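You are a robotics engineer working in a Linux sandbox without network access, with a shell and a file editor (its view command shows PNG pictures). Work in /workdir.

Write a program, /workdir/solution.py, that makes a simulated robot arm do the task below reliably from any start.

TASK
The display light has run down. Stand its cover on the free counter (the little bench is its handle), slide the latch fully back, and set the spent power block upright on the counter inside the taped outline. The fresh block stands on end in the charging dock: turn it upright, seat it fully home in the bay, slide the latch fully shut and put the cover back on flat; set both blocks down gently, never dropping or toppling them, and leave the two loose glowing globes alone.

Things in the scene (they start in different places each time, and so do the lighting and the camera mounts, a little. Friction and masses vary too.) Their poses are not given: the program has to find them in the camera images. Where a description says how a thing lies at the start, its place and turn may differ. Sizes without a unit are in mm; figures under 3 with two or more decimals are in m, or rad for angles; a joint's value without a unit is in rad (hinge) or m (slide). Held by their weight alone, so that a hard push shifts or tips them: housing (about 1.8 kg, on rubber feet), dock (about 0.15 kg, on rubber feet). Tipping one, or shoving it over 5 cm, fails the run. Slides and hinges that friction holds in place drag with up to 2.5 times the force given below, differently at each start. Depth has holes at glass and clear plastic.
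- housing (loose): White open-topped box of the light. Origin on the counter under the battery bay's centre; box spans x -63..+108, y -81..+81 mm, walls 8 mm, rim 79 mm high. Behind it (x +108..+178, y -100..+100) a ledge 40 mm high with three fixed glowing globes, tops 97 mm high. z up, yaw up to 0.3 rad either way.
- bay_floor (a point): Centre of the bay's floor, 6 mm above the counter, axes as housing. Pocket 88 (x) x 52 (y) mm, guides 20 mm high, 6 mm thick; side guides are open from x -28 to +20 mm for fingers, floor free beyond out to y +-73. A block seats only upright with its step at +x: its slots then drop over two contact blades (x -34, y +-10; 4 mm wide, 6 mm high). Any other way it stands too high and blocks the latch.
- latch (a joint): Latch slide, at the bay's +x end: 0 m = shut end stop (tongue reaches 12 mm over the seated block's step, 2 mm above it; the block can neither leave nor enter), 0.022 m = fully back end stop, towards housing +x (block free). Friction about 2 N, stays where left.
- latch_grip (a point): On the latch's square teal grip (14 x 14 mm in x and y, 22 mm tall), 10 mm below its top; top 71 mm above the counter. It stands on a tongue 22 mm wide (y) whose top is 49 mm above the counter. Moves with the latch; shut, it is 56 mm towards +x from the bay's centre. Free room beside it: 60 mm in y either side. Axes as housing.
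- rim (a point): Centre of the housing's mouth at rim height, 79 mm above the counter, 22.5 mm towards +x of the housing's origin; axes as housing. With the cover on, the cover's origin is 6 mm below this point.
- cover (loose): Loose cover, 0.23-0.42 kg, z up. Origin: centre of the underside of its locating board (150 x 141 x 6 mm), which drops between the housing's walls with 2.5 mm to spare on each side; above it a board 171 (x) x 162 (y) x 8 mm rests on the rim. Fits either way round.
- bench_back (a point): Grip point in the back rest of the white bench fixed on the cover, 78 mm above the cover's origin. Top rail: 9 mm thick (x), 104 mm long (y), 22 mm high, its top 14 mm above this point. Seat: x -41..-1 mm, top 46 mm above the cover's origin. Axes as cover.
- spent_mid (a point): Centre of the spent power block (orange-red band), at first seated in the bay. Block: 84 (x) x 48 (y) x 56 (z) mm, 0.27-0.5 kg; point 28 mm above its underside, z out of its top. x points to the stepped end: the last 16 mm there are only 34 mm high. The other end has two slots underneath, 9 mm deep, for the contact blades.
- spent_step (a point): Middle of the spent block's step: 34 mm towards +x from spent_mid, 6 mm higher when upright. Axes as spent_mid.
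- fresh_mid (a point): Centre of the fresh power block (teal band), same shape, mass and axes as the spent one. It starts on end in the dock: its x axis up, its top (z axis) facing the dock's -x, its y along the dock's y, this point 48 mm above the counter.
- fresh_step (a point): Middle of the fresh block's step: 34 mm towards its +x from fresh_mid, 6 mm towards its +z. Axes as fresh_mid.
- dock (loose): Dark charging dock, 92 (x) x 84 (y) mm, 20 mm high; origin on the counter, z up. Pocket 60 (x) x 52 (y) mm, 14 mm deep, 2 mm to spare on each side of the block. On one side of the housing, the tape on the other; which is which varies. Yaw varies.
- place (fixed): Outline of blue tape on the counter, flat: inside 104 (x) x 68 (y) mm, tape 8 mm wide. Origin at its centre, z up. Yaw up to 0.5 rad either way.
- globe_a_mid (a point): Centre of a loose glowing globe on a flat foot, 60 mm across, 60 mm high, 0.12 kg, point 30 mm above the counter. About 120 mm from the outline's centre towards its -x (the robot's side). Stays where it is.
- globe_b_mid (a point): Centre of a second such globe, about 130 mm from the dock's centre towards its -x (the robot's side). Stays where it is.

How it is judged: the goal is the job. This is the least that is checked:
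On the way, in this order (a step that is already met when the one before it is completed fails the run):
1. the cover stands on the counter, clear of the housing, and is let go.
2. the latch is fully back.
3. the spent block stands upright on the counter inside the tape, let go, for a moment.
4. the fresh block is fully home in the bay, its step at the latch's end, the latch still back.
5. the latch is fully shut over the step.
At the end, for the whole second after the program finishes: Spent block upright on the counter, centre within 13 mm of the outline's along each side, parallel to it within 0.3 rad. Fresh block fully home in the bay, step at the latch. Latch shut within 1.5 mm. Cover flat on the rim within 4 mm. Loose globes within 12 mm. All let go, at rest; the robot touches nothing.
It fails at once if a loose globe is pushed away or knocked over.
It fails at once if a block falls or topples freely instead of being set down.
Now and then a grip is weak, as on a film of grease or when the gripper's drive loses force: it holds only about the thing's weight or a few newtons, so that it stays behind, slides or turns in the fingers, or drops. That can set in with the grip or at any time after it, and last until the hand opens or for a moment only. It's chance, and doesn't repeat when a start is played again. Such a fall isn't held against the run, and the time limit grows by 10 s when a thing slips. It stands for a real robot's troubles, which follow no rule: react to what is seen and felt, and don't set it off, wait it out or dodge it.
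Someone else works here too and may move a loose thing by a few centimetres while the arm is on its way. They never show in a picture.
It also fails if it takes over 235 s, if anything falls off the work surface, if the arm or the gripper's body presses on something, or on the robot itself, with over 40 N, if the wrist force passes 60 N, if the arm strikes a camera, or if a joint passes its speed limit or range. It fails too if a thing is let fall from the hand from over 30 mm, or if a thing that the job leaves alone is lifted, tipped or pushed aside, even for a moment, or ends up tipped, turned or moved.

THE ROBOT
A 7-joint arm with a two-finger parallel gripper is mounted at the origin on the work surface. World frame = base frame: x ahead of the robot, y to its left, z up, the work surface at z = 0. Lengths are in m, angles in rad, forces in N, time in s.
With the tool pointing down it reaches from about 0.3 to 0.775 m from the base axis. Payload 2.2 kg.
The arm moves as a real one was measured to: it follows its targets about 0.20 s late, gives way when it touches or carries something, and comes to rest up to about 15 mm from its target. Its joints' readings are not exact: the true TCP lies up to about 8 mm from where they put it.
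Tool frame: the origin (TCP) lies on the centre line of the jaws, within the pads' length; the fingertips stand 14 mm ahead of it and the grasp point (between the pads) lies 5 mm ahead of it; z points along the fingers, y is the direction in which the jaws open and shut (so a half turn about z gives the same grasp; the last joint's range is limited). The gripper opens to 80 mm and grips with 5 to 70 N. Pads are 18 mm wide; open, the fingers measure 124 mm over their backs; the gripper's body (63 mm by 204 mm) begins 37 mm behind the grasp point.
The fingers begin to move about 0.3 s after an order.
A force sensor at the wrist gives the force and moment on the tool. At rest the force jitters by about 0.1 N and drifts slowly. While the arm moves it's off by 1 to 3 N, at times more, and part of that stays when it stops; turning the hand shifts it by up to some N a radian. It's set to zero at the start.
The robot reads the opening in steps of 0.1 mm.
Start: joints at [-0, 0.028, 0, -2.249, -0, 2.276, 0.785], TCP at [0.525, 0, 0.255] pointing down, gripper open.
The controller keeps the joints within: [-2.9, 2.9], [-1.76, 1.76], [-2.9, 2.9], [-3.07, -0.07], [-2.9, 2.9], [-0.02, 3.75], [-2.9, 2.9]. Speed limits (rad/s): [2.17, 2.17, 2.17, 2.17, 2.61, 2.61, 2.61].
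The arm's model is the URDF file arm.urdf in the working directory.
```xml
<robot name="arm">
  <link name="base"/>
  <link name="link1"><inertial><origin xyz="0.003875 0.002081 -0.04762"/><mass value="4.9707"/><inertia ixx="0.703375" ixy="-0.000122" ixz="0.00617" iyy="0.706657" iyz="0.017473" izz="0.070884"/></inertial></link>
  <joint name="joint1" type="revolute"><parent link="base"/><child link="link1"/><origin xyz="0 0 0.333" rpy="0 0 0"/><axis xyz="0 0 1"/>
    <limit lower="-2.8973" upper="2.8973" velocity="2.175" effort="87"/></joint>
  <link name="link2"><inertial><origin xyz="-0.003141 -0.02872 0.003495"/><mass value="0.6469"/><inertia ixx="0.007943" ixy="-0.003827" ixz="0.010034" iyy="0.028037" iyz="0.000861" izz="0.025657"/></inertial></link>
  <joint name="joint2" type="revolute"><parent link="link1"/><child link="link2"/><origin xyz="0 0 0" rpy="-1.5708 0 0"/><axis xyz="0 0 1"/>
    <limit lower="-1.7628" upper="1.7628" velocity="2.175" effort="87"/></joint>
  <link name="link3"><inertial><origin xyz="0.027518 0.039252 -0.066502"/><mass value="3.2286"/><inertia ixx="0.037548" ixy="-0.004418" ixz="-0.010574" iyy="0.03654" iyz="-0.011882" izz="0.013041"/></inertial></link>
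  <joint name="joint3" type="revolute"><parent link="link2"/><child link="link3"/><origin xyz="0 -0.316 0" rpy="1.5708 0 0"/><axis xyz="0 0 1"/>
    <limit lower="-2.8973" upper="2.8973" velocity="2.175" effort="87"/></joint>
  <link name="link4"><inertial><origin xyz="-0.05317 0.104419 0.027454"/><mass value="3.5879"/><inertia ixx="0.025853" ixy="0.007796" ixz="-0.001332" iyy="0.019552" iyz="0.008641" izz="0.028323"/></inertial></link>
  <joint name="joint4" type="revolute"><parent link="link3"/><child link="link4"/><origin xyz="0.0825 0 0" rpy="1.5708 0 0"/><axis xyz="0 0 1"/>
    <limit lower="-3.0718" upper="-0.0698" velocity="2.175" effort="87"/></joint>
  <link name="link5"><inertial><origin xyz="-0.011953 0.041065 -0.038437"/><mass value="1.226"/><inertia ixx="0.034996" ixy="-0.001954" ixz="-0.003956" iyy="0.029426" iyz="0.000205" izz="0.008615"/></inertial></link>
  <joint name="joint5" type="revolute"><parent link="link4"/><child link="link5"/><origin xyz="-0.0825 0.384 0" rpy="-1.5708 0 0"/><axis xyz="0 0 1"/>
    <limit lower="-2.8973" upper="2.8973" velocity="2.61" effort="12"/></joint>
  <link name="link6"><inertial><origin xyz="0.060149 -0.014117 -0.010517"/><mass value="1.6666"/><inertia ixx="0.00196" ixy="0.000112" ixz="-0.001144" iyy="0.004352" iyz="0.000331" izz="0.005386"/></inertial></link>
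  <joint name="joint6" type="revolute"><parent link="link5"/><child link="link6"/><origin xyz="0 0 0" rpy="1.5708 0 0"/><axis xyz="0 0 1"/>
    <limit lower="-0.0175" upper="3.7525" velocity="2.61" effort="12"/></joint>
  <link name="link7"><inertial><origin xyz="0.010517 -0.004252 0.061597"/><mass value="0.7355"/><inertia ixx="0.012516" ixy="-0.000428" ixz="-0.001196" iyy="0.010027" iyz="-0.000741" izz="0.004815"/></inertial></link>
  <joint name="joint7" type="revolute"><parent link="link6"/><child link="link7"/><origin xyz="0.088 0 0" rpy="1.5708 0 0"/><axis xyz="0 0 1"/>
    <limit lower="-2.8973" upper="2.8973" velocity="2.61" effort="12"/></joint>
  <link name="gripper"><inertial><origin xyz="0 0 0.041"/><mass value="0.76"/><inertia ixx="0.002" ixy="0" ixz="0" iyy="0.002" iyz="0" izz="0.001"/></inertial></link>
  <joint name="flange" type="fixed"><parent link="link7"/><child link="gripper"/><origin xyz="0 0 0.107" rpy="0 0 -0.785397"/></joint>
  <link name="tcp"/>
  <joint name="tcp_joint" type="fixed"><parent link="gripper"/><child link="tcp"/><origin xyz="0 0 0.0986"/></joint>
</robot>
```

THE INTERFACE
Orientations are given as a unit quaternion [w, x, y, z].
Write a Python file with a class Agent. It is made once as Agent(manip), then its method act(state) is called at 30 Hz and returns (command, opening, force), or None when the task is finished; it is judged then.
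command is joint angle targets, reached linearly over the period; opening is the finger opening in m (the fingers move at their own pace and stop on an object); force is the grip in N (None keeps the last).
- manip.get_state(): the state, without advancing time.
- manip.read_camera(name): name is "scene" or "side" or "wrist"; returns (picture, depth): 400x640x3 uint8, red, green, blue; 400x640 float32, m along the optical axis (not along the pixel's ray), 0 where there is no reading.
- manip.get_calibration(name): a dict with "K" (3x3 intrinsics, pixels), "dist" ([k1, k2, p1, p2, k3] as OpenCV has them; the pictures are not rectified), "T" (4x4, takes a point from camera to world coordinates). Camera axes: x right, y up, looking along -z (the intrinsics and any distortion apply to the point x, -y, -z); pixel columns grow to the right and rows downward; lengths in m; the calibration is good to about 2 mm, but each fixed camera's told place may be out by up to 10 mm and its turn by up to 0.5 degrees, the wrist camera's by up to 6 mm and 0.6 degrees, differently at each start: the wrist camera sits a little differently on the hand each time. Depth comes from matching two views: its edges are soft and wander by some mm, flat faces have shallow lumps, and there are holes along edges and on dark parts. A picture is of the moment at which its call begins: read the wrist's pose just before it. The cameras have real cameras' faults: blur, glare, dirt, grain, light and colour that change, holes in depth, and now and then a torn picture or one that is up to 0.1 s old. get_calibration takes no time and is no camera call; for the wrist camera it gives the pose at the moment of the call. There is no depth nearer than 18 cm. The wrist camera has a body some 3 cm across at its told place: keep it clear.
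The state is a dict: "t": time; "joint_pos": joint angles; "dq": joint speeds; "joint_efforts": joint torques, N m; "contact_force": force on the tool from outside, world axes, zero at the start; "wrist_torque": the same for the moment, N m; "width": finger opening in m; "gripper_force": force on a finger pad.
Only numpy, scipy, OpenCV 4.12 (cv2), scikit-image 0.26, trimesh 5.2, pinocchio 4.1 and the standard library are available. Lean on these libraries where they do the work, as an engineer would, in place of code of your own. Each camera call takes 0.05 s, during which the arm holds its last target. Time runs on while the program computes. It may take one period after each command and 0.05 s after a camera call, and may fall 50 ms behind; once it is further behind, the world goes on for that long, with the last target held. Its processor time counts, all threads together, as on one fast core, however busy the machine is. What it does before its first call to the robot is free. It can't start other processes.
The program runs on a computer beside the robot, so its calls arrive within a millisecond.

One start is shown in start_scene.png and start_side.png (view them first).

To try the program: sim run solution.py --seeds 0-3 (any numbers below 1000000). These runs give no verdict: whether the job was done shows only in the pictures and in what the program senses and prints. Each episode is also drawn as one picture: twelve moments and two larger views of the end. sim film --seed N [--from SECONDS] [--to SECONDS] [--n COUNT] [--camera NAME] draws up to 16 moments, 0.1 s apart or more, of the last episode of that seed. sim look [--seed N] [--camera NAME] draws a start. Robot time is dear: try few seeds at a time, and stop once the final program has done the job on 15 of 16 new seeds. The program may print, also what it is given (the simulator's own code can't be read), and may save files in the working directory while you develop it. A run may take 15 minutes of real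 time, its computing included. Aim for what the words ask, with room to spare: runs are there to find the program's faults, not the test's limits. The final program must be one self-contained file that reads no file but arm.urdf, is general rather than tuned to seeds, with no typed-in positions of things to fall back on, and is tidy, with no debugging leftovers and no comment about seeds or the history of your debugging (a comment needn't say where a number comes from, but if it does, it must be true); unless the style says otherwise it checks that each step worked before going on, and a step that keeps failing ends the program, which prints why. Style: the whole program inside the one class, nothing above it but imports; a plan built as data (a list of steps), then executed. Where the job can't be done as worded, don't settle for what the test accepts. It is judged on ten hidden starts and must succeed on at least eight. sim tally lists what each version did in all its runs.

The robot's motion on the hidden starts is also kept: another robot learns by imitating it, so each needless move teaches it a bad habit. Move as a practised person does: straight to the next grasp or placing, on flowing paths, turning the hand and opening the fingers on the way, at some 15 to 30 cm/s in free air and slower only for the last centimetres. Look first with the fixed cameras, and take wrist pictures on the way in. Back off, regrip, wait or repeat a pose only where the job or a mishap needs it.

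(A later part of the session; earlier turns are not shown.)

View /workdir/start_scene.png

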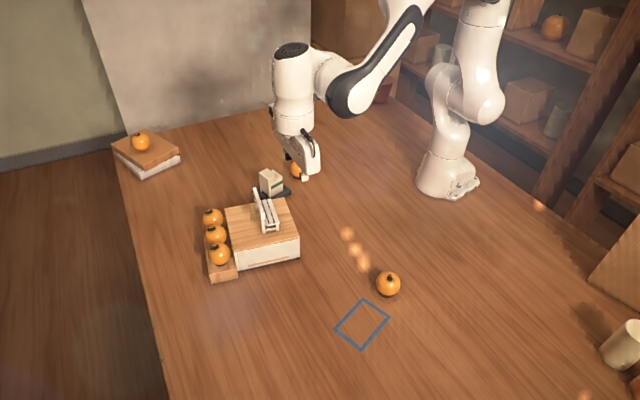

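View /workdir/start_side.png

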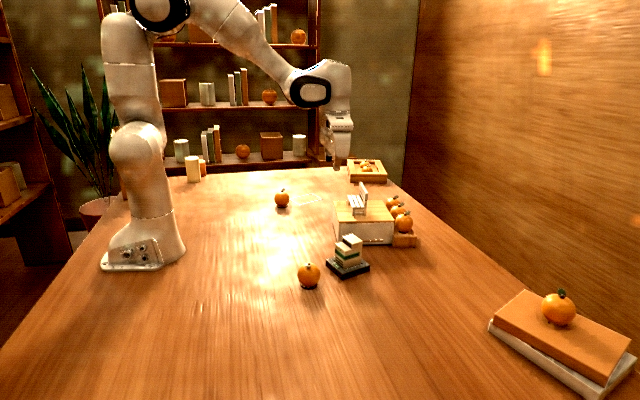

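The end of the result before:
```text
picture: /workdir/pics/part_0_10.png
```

View /workdir/pics/part_0_10.png

```bash
cd /workdir; python - <<'E'
from ed import *
edit(("""        self.at["latch"] = self.at["housing"] @ self.pose(
            position - sign * np.clip(travel - went, 0, travel))
        yield from self.open(0.068 if sign > 0 else 0.04, 0.02)

        def arrived():
            return felt and abs(self.latch_position() - position) < 0.0035

        if not arrived():
            yield""","""        yield from self.open(0.068 if sign > 0 else 0.04, 0.02)
        if not felt or abs(went - travel) > 0.0035:
            yield"""),
("""            view = self.wrist_view()
            self.see("housing", view)
            self.at["latch"] = self.at["housing"] @ self.pose(self.LATCH_BACK / 2)
""","""            self.at["latch"] = self.at["housing"] @ self.pose(self.LATCH_BACK / 2)
            view = self.wrist_view()
            self.see("housing", view)
"""),
("            if not arrived():","            if not felt or abs(self.latch_position() - position) > 0.003:"),
('''    def slide_latch(self, position):
''','''    def slide_latch(self, position):
        """Push the latch until its end stop is felt; look at it if the travel was not as due."""
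'''),
('''    def inspect_cover(self):
''','''    def inspect_cover(self):
        """Rise until the wrist camera has depth, and check the plane of the cover's board."""
'''),
("""        for globe in ("globe_a", "globe_b"):
            offset = self.at[globe][:2, 3] - here
""","""        for globe, end in product(("globe_a", "globe_b"), ends):  # avoid carrying over a globe
            way, offset = spots - end, self.at[globe][:2, 3] - end
"""),
("""        spots, here = spots[usable], flat[:2, 3]
        way = spots - here
        cost = np.linalg.norm(way, axis=1)
""","""        spots, ends = spots[usable], [pose[:2, 3] for pose in (flat, onward) if pose is not None]
        cost = sum(np.linalg.norm(spots - end, axis=1) for end in ends)
"""),("""            cost += np.linalg.norm(spots - onward[:2, 3], axis=1)[:, None]
""",""),
("""            yield from self.wait(2 * self.LAG)

        top =""",'''            yield from self.wait(2 * self.LAG)
        self.fit_fallen(name, centre, points, clouds + 2 * clouds[2:])  # the wrist's counts thrice
        self.see(name, view)
        self.rests_on[name] = "housing" if self.is_seated(name, "housing") else "counter"

    def fit_fallen(self, name, centre, points, clouds):
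        """Fit a fallen thing in all six freedoms, starting from each way in which it may lie."""
        top ='''),("clouds + 2 * clouds[2:], others, range(6))","clouds, self.at, range(6))"),
("""            self.at[name][:3, :3] = self.levelled(name)[:3, :3]
        self.see(name, view)
        self.rests_on[name] = "housing" if self.is_seated(name, "housing") else "counter"
""","""            self.at[name] = self.squared(name)
"""),
("45.6, 46, 0), (-27.5","45.6, 46, 0),\n                  (-27.5"),
("""            points = self.apply(np.linalg.inv(self.seat("cover", "housing")), points) - [0, 0, 0.014]
""","""            points = self.apply(np.linalg.inv(board), points)
"""),("""0.001))
        for _ in range(3):""","""0.001))
        board = self.seat("cover", "housing") @ self.pose(z=0.014)
        for _ in range(3):"""),
("""            grasps = self.tipping_grasps(up) if up[2] < 1 else [self.top_grasp(), self.top_grasp(np.pi)]
""","""            grasps = (self.tipping_grasps(up) if up[2] < 1
                      else [self.top_grasp(), self.top_grasp(np.pi)])
"""),
("spot @ hand_at(share), 0.06) for share in","spot @ hand_at(part), 0.06) for part in"),
("The handiest pose on the bare counter with room for a thing and the hand that holds it.","The handiest pose on the bare counter with room for a thing and the hand on it."),
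)
E
awk 'length>100{print FNR": "$0}' solution.py; sed -n '/def move/,/def timed_path/p' solution.py
```

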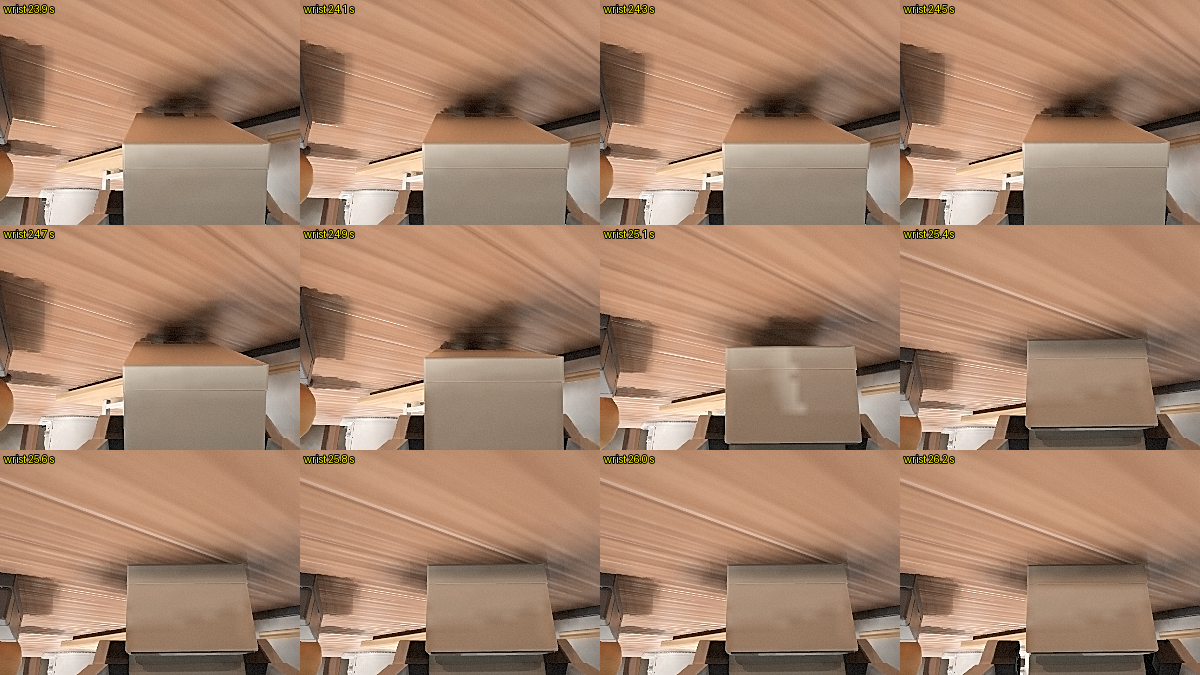

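```text
839:         self.joints = self.inverse(self.target, self.state["joint_pos"] + self.joint_offset, 1, 0)[0]
942:         """Columns of the pads' faces and row of the tips: the fingers are too near to have depth."""
1016:             [0.02, 0.02, 0.001, 1e-4, 1e-4, 0.2], 0.25 if self.variance[base][0, 0] < 8e-6 else 0.05)
1026:             self.variance[base] = variance + np.outer(surprise, surprise) / 4  # if seen again, accept
1129:         ticks = [np.arange(-12, 13) * 0.0014 if k < 3 else np.arange(-4, 5) * 0.025 for k in searched]
1164:             offset = peak - reach + found * (right - left) / (2 * abs(2 * top - left - right) + 1e-6)
1176:                      slopes.T * weights @ slopes + 0.3 * np.eye(len(searched)), eigvals_only=True)[0]
1262:         skin = np.vstack([self.apply(pose, self.skins[part][0]) for part, pose in zip(parts, inside)])
1263:         normals = np.vstack([self.skins[part][1] @ pose[:3, :3].T for part, pose in zip(parts, inside)])
1299:         """Match the outline to a top view of how much bluer than its surroundings the counter is."""
1330:         points = np.vstack([self.apply(pose, self.skins[name][0]) for name, pose in self.at.items()])
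1364:         return np.r_[hand[:3, 3], middle + (yaw - middle + np.pi) % (2 * np.pi) - np.pi, pitch, roll]
    def move(self, stops, goal=None, watched=None, gate=0, until=None, opening=None, shut=False):
        """Flow through the (pose, speed) stops; return whether until() ended the move.

        The path follows goal() as pictures of the watched and the held thing come in. The hand
        passes stop number `gate` only while they are recognised, and until() counts from there.
        The fingers go to `opening` on the way and, with `shut`, begin to close on arrival.
        """
        path, times = self.timed_path(stops)
        start, first_grip, calm = self.target, self.grip, self.wrench(6)[:3]
        planned = self.to_vector(goal()) if goal else None
        gate_time = times[gate] if gate else 0.0
        if watched:
            base = self.base_of(watched)
            self.variance[base] = self.variance[base] + self.doubt(0.0015)
        wanted, eased, shift = np.zeros((3, 6))
        clock, rate, misses, seen = 0.0, 1.0, 0, not gate
        now, last_picture = self.state["t"] - self.PERIOD, self.state["t"]
        lifting = bool(goal and self.held and np.allclose(start, self.origin[2], atol=0.003))
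        while clock < times[-1]:
            if self.picture_next:
                self.picture_next = False
                closing_in = gate and not lifting and clock > gate_time - 0.2
                recognised = self.watch(None if lifting else watched, closing_in and not seen)
                if lifting and np.linalg.norm((self.grip - first_grip)[:3, 3]) > 0.004:
                    raise self.Mishap(f"the {self.held} slides in the fingers")
                if closing_in:
                    misses = 0 if recognised else misses + 1
                    seen = recognised or (seen and misses < 2)
                    if misses > 8:
                        raise self.Mishap(f"the {watched or self.held} is not to be seen")
                last_picture, lifting = self.state["t"], False
            step, now = min(self.state["t"] - now, 0.1), self.state["t"]
            if goal:
                wanted = self.to_vector(goal()) - planned
                self.touching &= clock < 0.3
            blend, limit = 1 - np.exp(-step / 0.09), np.repeat([self.NEAR, 0.8], 3) * step
            eased = eased + np.clip(blend * (wanted - eased), -limit, limit)
            shift = shift + blend * (eased - shift)
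            behind = self.size(wanted - shift)
            if gate and clock > gate_time + 0.35 and behind > 0.012:
                raise self.Mishap(f"the {watched or self.held} has moved")
            halt = gate and clock > gate_time + 0.1 and (behind > 0.006 or not seen)
            rate = np.clip(rate + (-step if halt else step) / 0.3, 0, 1)
            clock += rate * step
            self.target = self.to_pose(path(min(clock, times[-1])) + shift)

            if opening and clock > times[1] + 0.1:
                self.opening = opening
            if shut and seen and clock > times[-1] - 0.22:
                self.opening = 0.0
            if lifting and self.state["gripper_force"] < 0.6 * self.squeeze:
                raise self.Mishap("the grip is weak")
            if self.held and self.grip_lost():
                raise self.Mishap(f"the {self.held} slipped from the fingers")
            if np.linalg.norm(self.wrench(3)[:3] - calm) > 22:
                self.hold_here()
                raise self.Mishap("the hand ran into something")
            if until and clock > gate_time and until():
                return True
            if lifting:
                self.picture_next = (self.hand() - start)[2, 3] > 0.007
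            elif goal and now - last_picture > 0.19 and not self.touching:
                worthwhile = watched and (self.hand() - goal())[2, 3] > 0.018
                self.picture_next = clock > gate_time + 0.02 and (worthwhile or not seen)
            yield
        self.picture_next = False
        return False

    def timed_path(self, stops):
        def moved_by(motion):
            return frame @ self.screw(motion) @ np.linalg.inv(frame)

        points, directions, weights, crease = self.visible_edges(
            view, {name: moved_by(change) @ pose for name, pose in parts.items()})
        if weights.sum() < 8:
            return change, 0.0, None, 0.0
        rows, prior = np.arange(len(points)), np.diag(1 / np.square(spread))
        start = change
        for reach in (8, 5, 4):
            moved = moved_by(change) @ np.linalg.inv(moved_by(start))
            strength, slopes = self.edge_profiles(view, self.apply(moved, points),
                                                  directions @ moved[:3, :3].T, frame, reach)
            peak = strength[:, 1:-1].argmax(1) + 1
            left, top, right = (strength[rows, peak + k] for k in (-1, 0, 1))
            found = (top >= left) & (top >= right) & (top > faint)
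            offset = peak - reach + found * (right - left) / (2 * abs(2 * top - left - right) + 1e-6)
            update = np.zeros(6)
            for _ in range(4):
                miss = offset - slopes @ update
                trust = 0.2 * weights * found / (1 + (miss / (0.4 * reach)) ** 2) ** 2
                variance = np.linalg.inv(slopes.T * trust @ slopes + prior)
                update = variance @ (slopes.T * trust @ offset - prior @ (change - start))
            change = change + update
        matched = found & (np.abs(offset - slopes @ update) < 2.5)
        weights = weights * np.where(crease & ~matched, 0.3, 1)  # a crease need not show
        slopes = (slopes * np.repeat([1, 25], 3))[:, searched] / 3000
        worst = eigh(slopes.T * (weights * matched) @ slopes,
                     slopes.T * weights @ slopes + 0.3 * np.eye(len(searched)), eigvals_only=True)[0]
        return change, worst, variance, np.average(matched, weights=weights)

    # ------------------------------------------------------------------ the fixed cameras

    @staticmethod
    def pixel_rays(calibration):
        x, y = cv2.initInverseRectificationMap(calibration["K"], calibration["dist"], None,
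                                               np.eye(3), (640, 400), cv2.CV_32FC1)
        return np.dstack([x, -y, -np.ones_like(x)])

    def calibrate_fixed(self, camera):
        calibration = self.manip.get_calibration(camera)
        self.cameras[camera], self.rays[camera] = calibration["T"], self.pixel_rays(calibration)

    def level_fixed(self, camera, depth):
        """Correct a fixed camera's tilt and height so that it sees the counter at z = 0."""
        points = self.apply(self.cameras[camera],
                            (self.rays[camera][::4, ::4] * depth[::4, ::4, None]).reshape(-1, 3))
        points = points[(np.abs(points[:, 2]) < 0.03) & self.within_reach(points)]
        centre = self.pose(*points[:, :2].mean(0))
        slope_x, slope_y, height = self.fit_plane(points - centre[:3, 3], (0.012, 0.006, 0.005))
        self.cameras[camera] = (centre @ self.screw([0, 0, -height, -slope_y, slope_x, 0])
                                @ np.linalg.inv(centre) @ self.cameras[camera])

    def register_fixed(self):
        """Shift the fixed cameras so that they see the housing where the hand has found it."""
        middle = np.array([0.04, 0, 0])
        for camera, cloud in zip(self.FIXED_CAMERAS, self.fixed_clouds()):
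            found, share = self.fit_depth("housing", [self.at["housing"]], [cloud], self.at)
            error = self.apply(self.at["housing"], middle) - self.apply(found, middle)
            if share > 0.6 and np.linalg.norm(error) < 0.03:
                self.cameras[camera] = self.pose(*error) @ self.cameras[camera]
                for name in ("dock", "tape", "globe_a", "globe_b") if self.calibrating else ():
                    self.relocate(name, self.pose(*error / 2) @ self.at[name])
        self.calibrating = False

    def fixed_clouds(self):
        clouds = [self.cloud(camera, self.cameras[camera], self.manip.read_camera(camera)[1])
                  for camera in self.FIXED_CAMERAS]
        self.state = self.manip.get_state()
        return clouds

    def cloud(self, camera, eye, depth):
        """A camera's place, and the points it sees above the counter, less the smeared edges."""
        smooth = cv2.medianBlur(depth, 3)
        jump = cv2.morphologyEx(smooth, cv2.MORPH_GRADIENT, np.ones((3, 3), np.uint8))
        height = self.rays[camera] @ eye[2, :3].astype(np.float32) * depth + eye[2, 3]
        keep = (depth > 0) & (jump < 0.022 * depth) & (height > 0.009) & (height < 0.19)
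        points = self.apply(eye, self.rays[camera][keep] * depth[keep, None])
        return eye[:3, 3], points[self.within_reach(points)]

    @staticmethod
    def within_reach(points):
        radius = np.hypot(points[..., 0], points[..., 1])
        return (radius > 0.2) & (radius < 0.85) & (points[..., 0] > 0.05)

    def densest(self, points, size):
        density = ndimage.gaussian_filter(1.0 * (self.raster(points) > 0), size / self.CELL / 3)
        return self.MAP_CORNER + self.CELL * np.array(ndimage.maximum_position(density))

    def unexplained(self, points, names, margin=0.012):
        """The points that lie neither on the named things nor on the hand."""
        solids = [(self.boxes[name], self.at[name]) for name in names if name != "tape"]
        for boxes, pose in solids + [(self.hand_boxes(self.state["width"]), self.hand())]:
            local = self.apply(np.linalg.inv(pose), points)
            near = ((local > boxes[:, 0:6:2].min(0) - margin)
                    & (local < boxes[:, 1:6:2].max(0) + margin)).all(1)
            near[near] = self.distance(local[near], boxes) < margin
            points = points[~near]
        return points

    def survey(self, names, least=0.012):
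        """Look with the fixed cameras whether someone has moved the named things."""
        clouds = self.fixed_clouds()
        bases = [self.base_of(name) for name in names if name not in ("tape", self.held)]
        for name in dict.fromkeys(bases):
            found, share = self.fit_depth(name, [self.at[name]], clouds, self.at)
            if share > 0.6 and self.apart(self.at[name], found) > least:
                self.relocate(name, found)
                self.variance[name] = self.doubt(0.005)

    def fit_depth(self, name, starts, clouds, others, freedoms=(0, 1, 5)):
        """The best pose of a thing by point-to-plane ICP, and the share of points it explains."""
        parts, freedoms = self.group(name), list(freedoms)
        inside = [np.linalg.inv(self.at[name]) @ self.at[part] for part in parts]
        skin = np.vstack([self.apply(pose, self.skins[part][0]) for part, pose in zip(parts, inside)])
        normals = np.vstack([self.skins[part][1] @ pose[:3, :3].T for part, pose in zip(parts, inside)])
        samples = []
        for eye, points in clouds:
            local = self.apply(np.linalg.inv(starts[0]), points)
            points = points[((local > skin.min(0) - 0.06) & (local < skin.max(0) + 0.06)).all(1)]
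            points = self.unexplained(points[::len(points) // 1500 + 1],
                                      [other for other in others if other not in parts])
            if len(points) > 15:
                samples.append((eye, points[::len(points) // 500 + 1]))
        best = (starts[0], 0.0)
        for pose in starts if samples else []:
            views = []
            for eye, points in samples:
                facing = ((self.apply(np.linalg.inv(pose), eye) - skin) * normals).sum(1) > 0
                views.append((points, cKDTree(skin[facing], balanced_tree=False), normals[facing]))
            for scale in np.geomspace(0.03, 0.003, 12):
                rows = []
                for points, tree, faces in views:
                    gap, nearest = tree.query(self.apply(np.linalg.inv(pose), points))
                    normal = faces[nearest] @ pose[:3, :3].T
                    miss = ((points - self.apply(pose, tree.data[nearest])) * normal).sum(1)
                    rows.append(np.c_[normal, np.cross(points - pose[:3, 3], normal), miss, gap])
                rows = np.vstack(rows)
                slopes, trust = rows[:, freedoms], 1 / (1 + (rows[:, 7] / scale) ** 2)
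                damping = np.diag(np.repeat([0.5, 0.001], 3)[freedoms])
                change = np.zeros(6)
                change[freedoms] = np.linalg.solve(slopes.T * trust @ slopes + damping,
                                                   slopes.T * trust @ rows[:, 6])
                centre = self.pose(*pose[:3, 3])
                pose = centre @ self.screw(change) @ np.linalg.inv(centre) @ pose
            share = np.mean(1 / (1 + (rows[:, 7] / 0.007) ** 4))
            if share > best[1]:
                best = (pose, share)
        return best

    def find_tape(self, shots):
        """Match the outline to a top view of how much bluer than its surroundings the counter is."""
        cell = 0.004
        ground = np.mgrid[0.2:0.85:cell, -0.6:0.6:cell, 0:1][..., 0].transpose(1, 2, 0)
        evidence = np.zeros(ground.shape[:2], np.float32)
        for camera, (picture, depth) in shots.items():
            calibration = self.manip.get_calibration(camera)
            colour = picture.astype(np.float32)
            blue = (colour[..., 2] - colour[..., 0]) / (colour[..., 2] + colour[..., 0] + 30)
            flat = cv2.undistort(np.dstack([blue, cv2.medianBlur(depth, 5)]),
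                                 calibration["K"], calibration["dist"])
            local = self.apply(np.linalg.inv(self.cameras[camera]), ground) * [1, -1, -1]
            pixels = (local / local[..., 2:] @ calibration["K"][:2].T).astype(np.float32)
            blue, distance = cv2.split(cv2.remap(flat, pixels, None, cv2.INTER_LINEAR))
            bare = np.abs(distance - local[..., 2]) < 0.02
            ridge = cv2.morphologyEx(blue, cv2.MORPH_TOPHAT, np.ones((7, 7), np.uint8))
            evidence += np.minimum(ridge, 0.3) * bare
        evidence[self.obstacle_footprints(ground)] = 0
        patch = np.mgrid[-20:21, -20:21, 0:1][..., 0].transpose(1, 2, 0).reshape(-1, 3) * cell
        best = (0.0, None)
        for yaw in np.arange(-0.6, 0.61, 0.05):
            gap = self.distance(self.apply(self.pose(yaw=-yaw), patch), self.boxes["tape"])
            band, beside = np.exp(-(gap / 0.003) ** 2), np.exp(-((gap - 0.012) / 0.004) ** 2)
            kernel = (band / band.sum() - beside / beside.sum()).reshape(41, 41)
            score = cv2.filter2D(evidence, -1, kernel)
            if score.max() > best[0]:
                best = (score.max(), self.pose(*ground[ndimage.maximum_position(score)], yaw))
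        if best[0] < 0.04:
            raise self.Mishap("the taped outline is not to be seen")
        return best[1]

    def obstacle_footprints(self, ground):
        points = np.vstack([self.apply(pose, self.skins[name][0]) for name, pose in self.at.items()])
        return ndimage.maximum_filter(self.raster(points), 7)[self.cells(ground)] > 0

    # ------------------------------------------------------------------ geometry

    def base_of(self, name):
        return self.rests_on[name] if self.rests_on.get(name) in ("housing", "dock") else name

    def group(self, name):
        """A thing and, if it is the housing or the dock, what it carries."""
        return [name] + [part for part, base in self.rests_on.items() if base == name != "tape"]

    def relocate(self, name, pose):
        change = pose @ np.linalg.inv(self.at[name])
        for part in self.group(name):
            self.at[part] = change @ self.at[part]

    @staticmethod
    def pose(x=0.0, y=0.0, z=0.0, yaw=0.0, pitch=0.0, roll=0.0):
        matrix = np.eye(4)
        matrix[:3, :3] = pin.rpy.rpyToMatrix(float(roll), float(pitch), float(yaw))
        matrix[:3, 3] = x, y, z
        return matrix

    @staticmethod
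    def screw(motion):
        """The matrix of a shift and a rotation vector."""
        motion = np.asarray(motion, float)
        return pin.SE3(pin.exp3(motion[3:]), motion[:3]).homogeneous

    def to_vector(self, hand):
        """Position, yaw, pitch and roll of a hand pose, the yaw within the last joint's sweep."""
        roll, pitch, yaw = pin.rpy.matrixToRpy((hand @ self.DOWN)[:3, :3].copy())
        middle = np.arctan2(hand[1, 3], hand[0, 3]) + np.pi / 4
        return np.r_[hand[:3, 3], middle + (yaw - middle + np.pi) % (2 * np.pi) - np.pi, pitch, roll]

    def to_pose(self, vector):
        return self.pose(*vector) @ self.DOWN

    @staticmethod
    def apply(pose, points):
        return points @ pose[:3, :3].T + pose[:3, 3]

    @staticmethod
    def turn_onto(source, target):
        return Rotation.align_vectors([target], [source])[0].as_matrix()

    @staticmethod
    def size(motion):
        """Roughly how far a shift and a turn move the points of a hand-sized thing."""
        return np.abs(motion * np.repeat([1, 0.06], 3)).max()

    def apart(self, first, second):
        change = np.linalg.inv(first) @ second
        return self.size(np.r_[change[:3, 3], pin.log3(change[:3, :3])])

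    @staticmethod
    def doubt(distance):
        """The covariance of the x, y and yaw of a thing known to within a distance."""
        return np.diag([distance, distance, distance / 0.08]) ** 2

    @staticmethod
    def is_level(pose):
        return np.abs(pose[2, :3]).max() > np.cos(0.03)

    @staticmethod
    def up_axis(pose):
        axis = np.abs(pose[2, :3]).argmax()
        return np.eye(3)[axis] * np.sign(pose[2, axis])

    @staticmethod
    def fit_plane(points, tolerances):
        """The two slopes and the height at the origin of the plane through most of the points."""
        terms = np.c_[points[:, :2], np.ones(len(points))]
        plane = np.array([0, 0, np.median(points[:, 2])])
        for tolerance in tolerances:
            keep = np.abs(terms @ plane - points[:, 2]) < tolerance
            plane = np.linalg.lstsq(terms[keep], points[keep, 2], rcond=None)[0]
        return plane

    @staticmethod
    def hand_boxes(opening):
        """The two fingers, the gripper's body, the wrist and the camera, in the hand's frame."""
        half = 500 * opening
        return np.array([(-11, 11, half + 0.5, half + 22, -37, 10, 0),
                         (-11, 11, -half - 22, -half - 0.5, -37, 10, 0),
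                         (-32, 32, -102, 102, -104, -37, 0), (-46, 46, -46, 46, -220, -104, 0),
                         (60, 95, -36, -1, -102, -67, 0)]) / 1000

    @staticmethod
    def distance(points, boxes):
        """Signed distance from points to a union of rounded boxes."""
        nearest = np.full(len(points), np.inf)
        for box in boxes:
            x, y, z = (np.maximum(box[0:6:2] - points, points - box[1:6:2]) + box[6]).T
            outside = np.sqrt(np.maximum(x, 0) ** 2 + np.maximum(y, 0) ** 2 + np.maximum(z, 0) ** 2)
            inside = np.minimum(np.maximum(np.maximum(x, y), z), 0)
            nearest = np.minimum(nearest, outside + inside - box[6])
        return nearest

    @staticmethod
    def hidden(points, eye, boxes):
        """Which of the points have a box between them and the eye."""
        rays, inset = (eye - points + 1e-12)[:, None], 0.25 * boxes[:, 6:]
        low = (boxes[:, 0:6:2] + inset - points[:, None]) / rays
        high = (boxes[:, 1:6:2] - inset - points[:, None]) / rays
        enter, leave = np.minimum(low, high).max(2), np.maximum(low, high).min(2)
        return ((enter < leave) & (leave > 0) & (enter < 1)).any(1)

    def skin(self, boxes, spacing):
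        """Points on the outside of a union of rounded boxes, and their normals."""
        points, normals = [], []
        for box, axis, side in product(boxes, range(3), (0, 1)):
            low, high, radius = box[0:6:2], box[1:6:2], box[6]
            ticks = [np.linspace(a, b, 2 * int(np.ceil((b - a) / spacing)) + 1)[1::2]
                     for a, b in zip(low, high)]
            ticks[axis] = [box[2 * axis + side]]
            face = np.stack(np.meshgrid(*ticks), -1).reshape(-1, 3)
            normal = np.tile(np.eye(3)[axis] * (2 * side - 1), (len(face), 1))
            if radius:
                core = np.clip(face, low + radius, high - radius)
                normal = (face - core) / np.linalg.norm(face - core, axis=1, keepdims=True)
                face = core + radius * normal
            points.append(face)
            normals.append(normal)
        points, normals = np.vstack(points), np.vstack(normals)
        outside = self.distance(points + 0.001 * normals, boxes) > 0.0005
        return points[outside], normals[outside]

    def sharp_edges(self, boxes):
        """Rows of a point on an outer edge of a union of boxes and the normals of its two faces."""
        rows = []
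        for box, (a, b), (side_a, side_b) in product(boxes[boxes[:, 6] == 0],
                                                     combinations(range(3), 2),
                                                     product((0, 1), repeat=2)):
            along = 3 - a - b
            low, high = box[2 * along:2 * along + 2]
            for position in np.arange(low + 0.0015, high - 0.001, 0.0025):
                row = np.zeros((3, 3))
                row[0, [a, b, along]] = box[2 * a + side_a], box[2 * b + side_b], position
                row[1, a], row[2, b] = 2 * side_a - 1, 2 * side_b - 1
                rows.append(row)
        rows = np.reshape(rows, (-1, 3, 3))
        skew = 0.0002 * (rows[:, 1] - rows[:, 2])
        return rows[(self.distance(rows[:, 0] + skew, boxes) > 0)
                    & (self.distance(rows[:, 0] - skew, boxes) > 0)]
```

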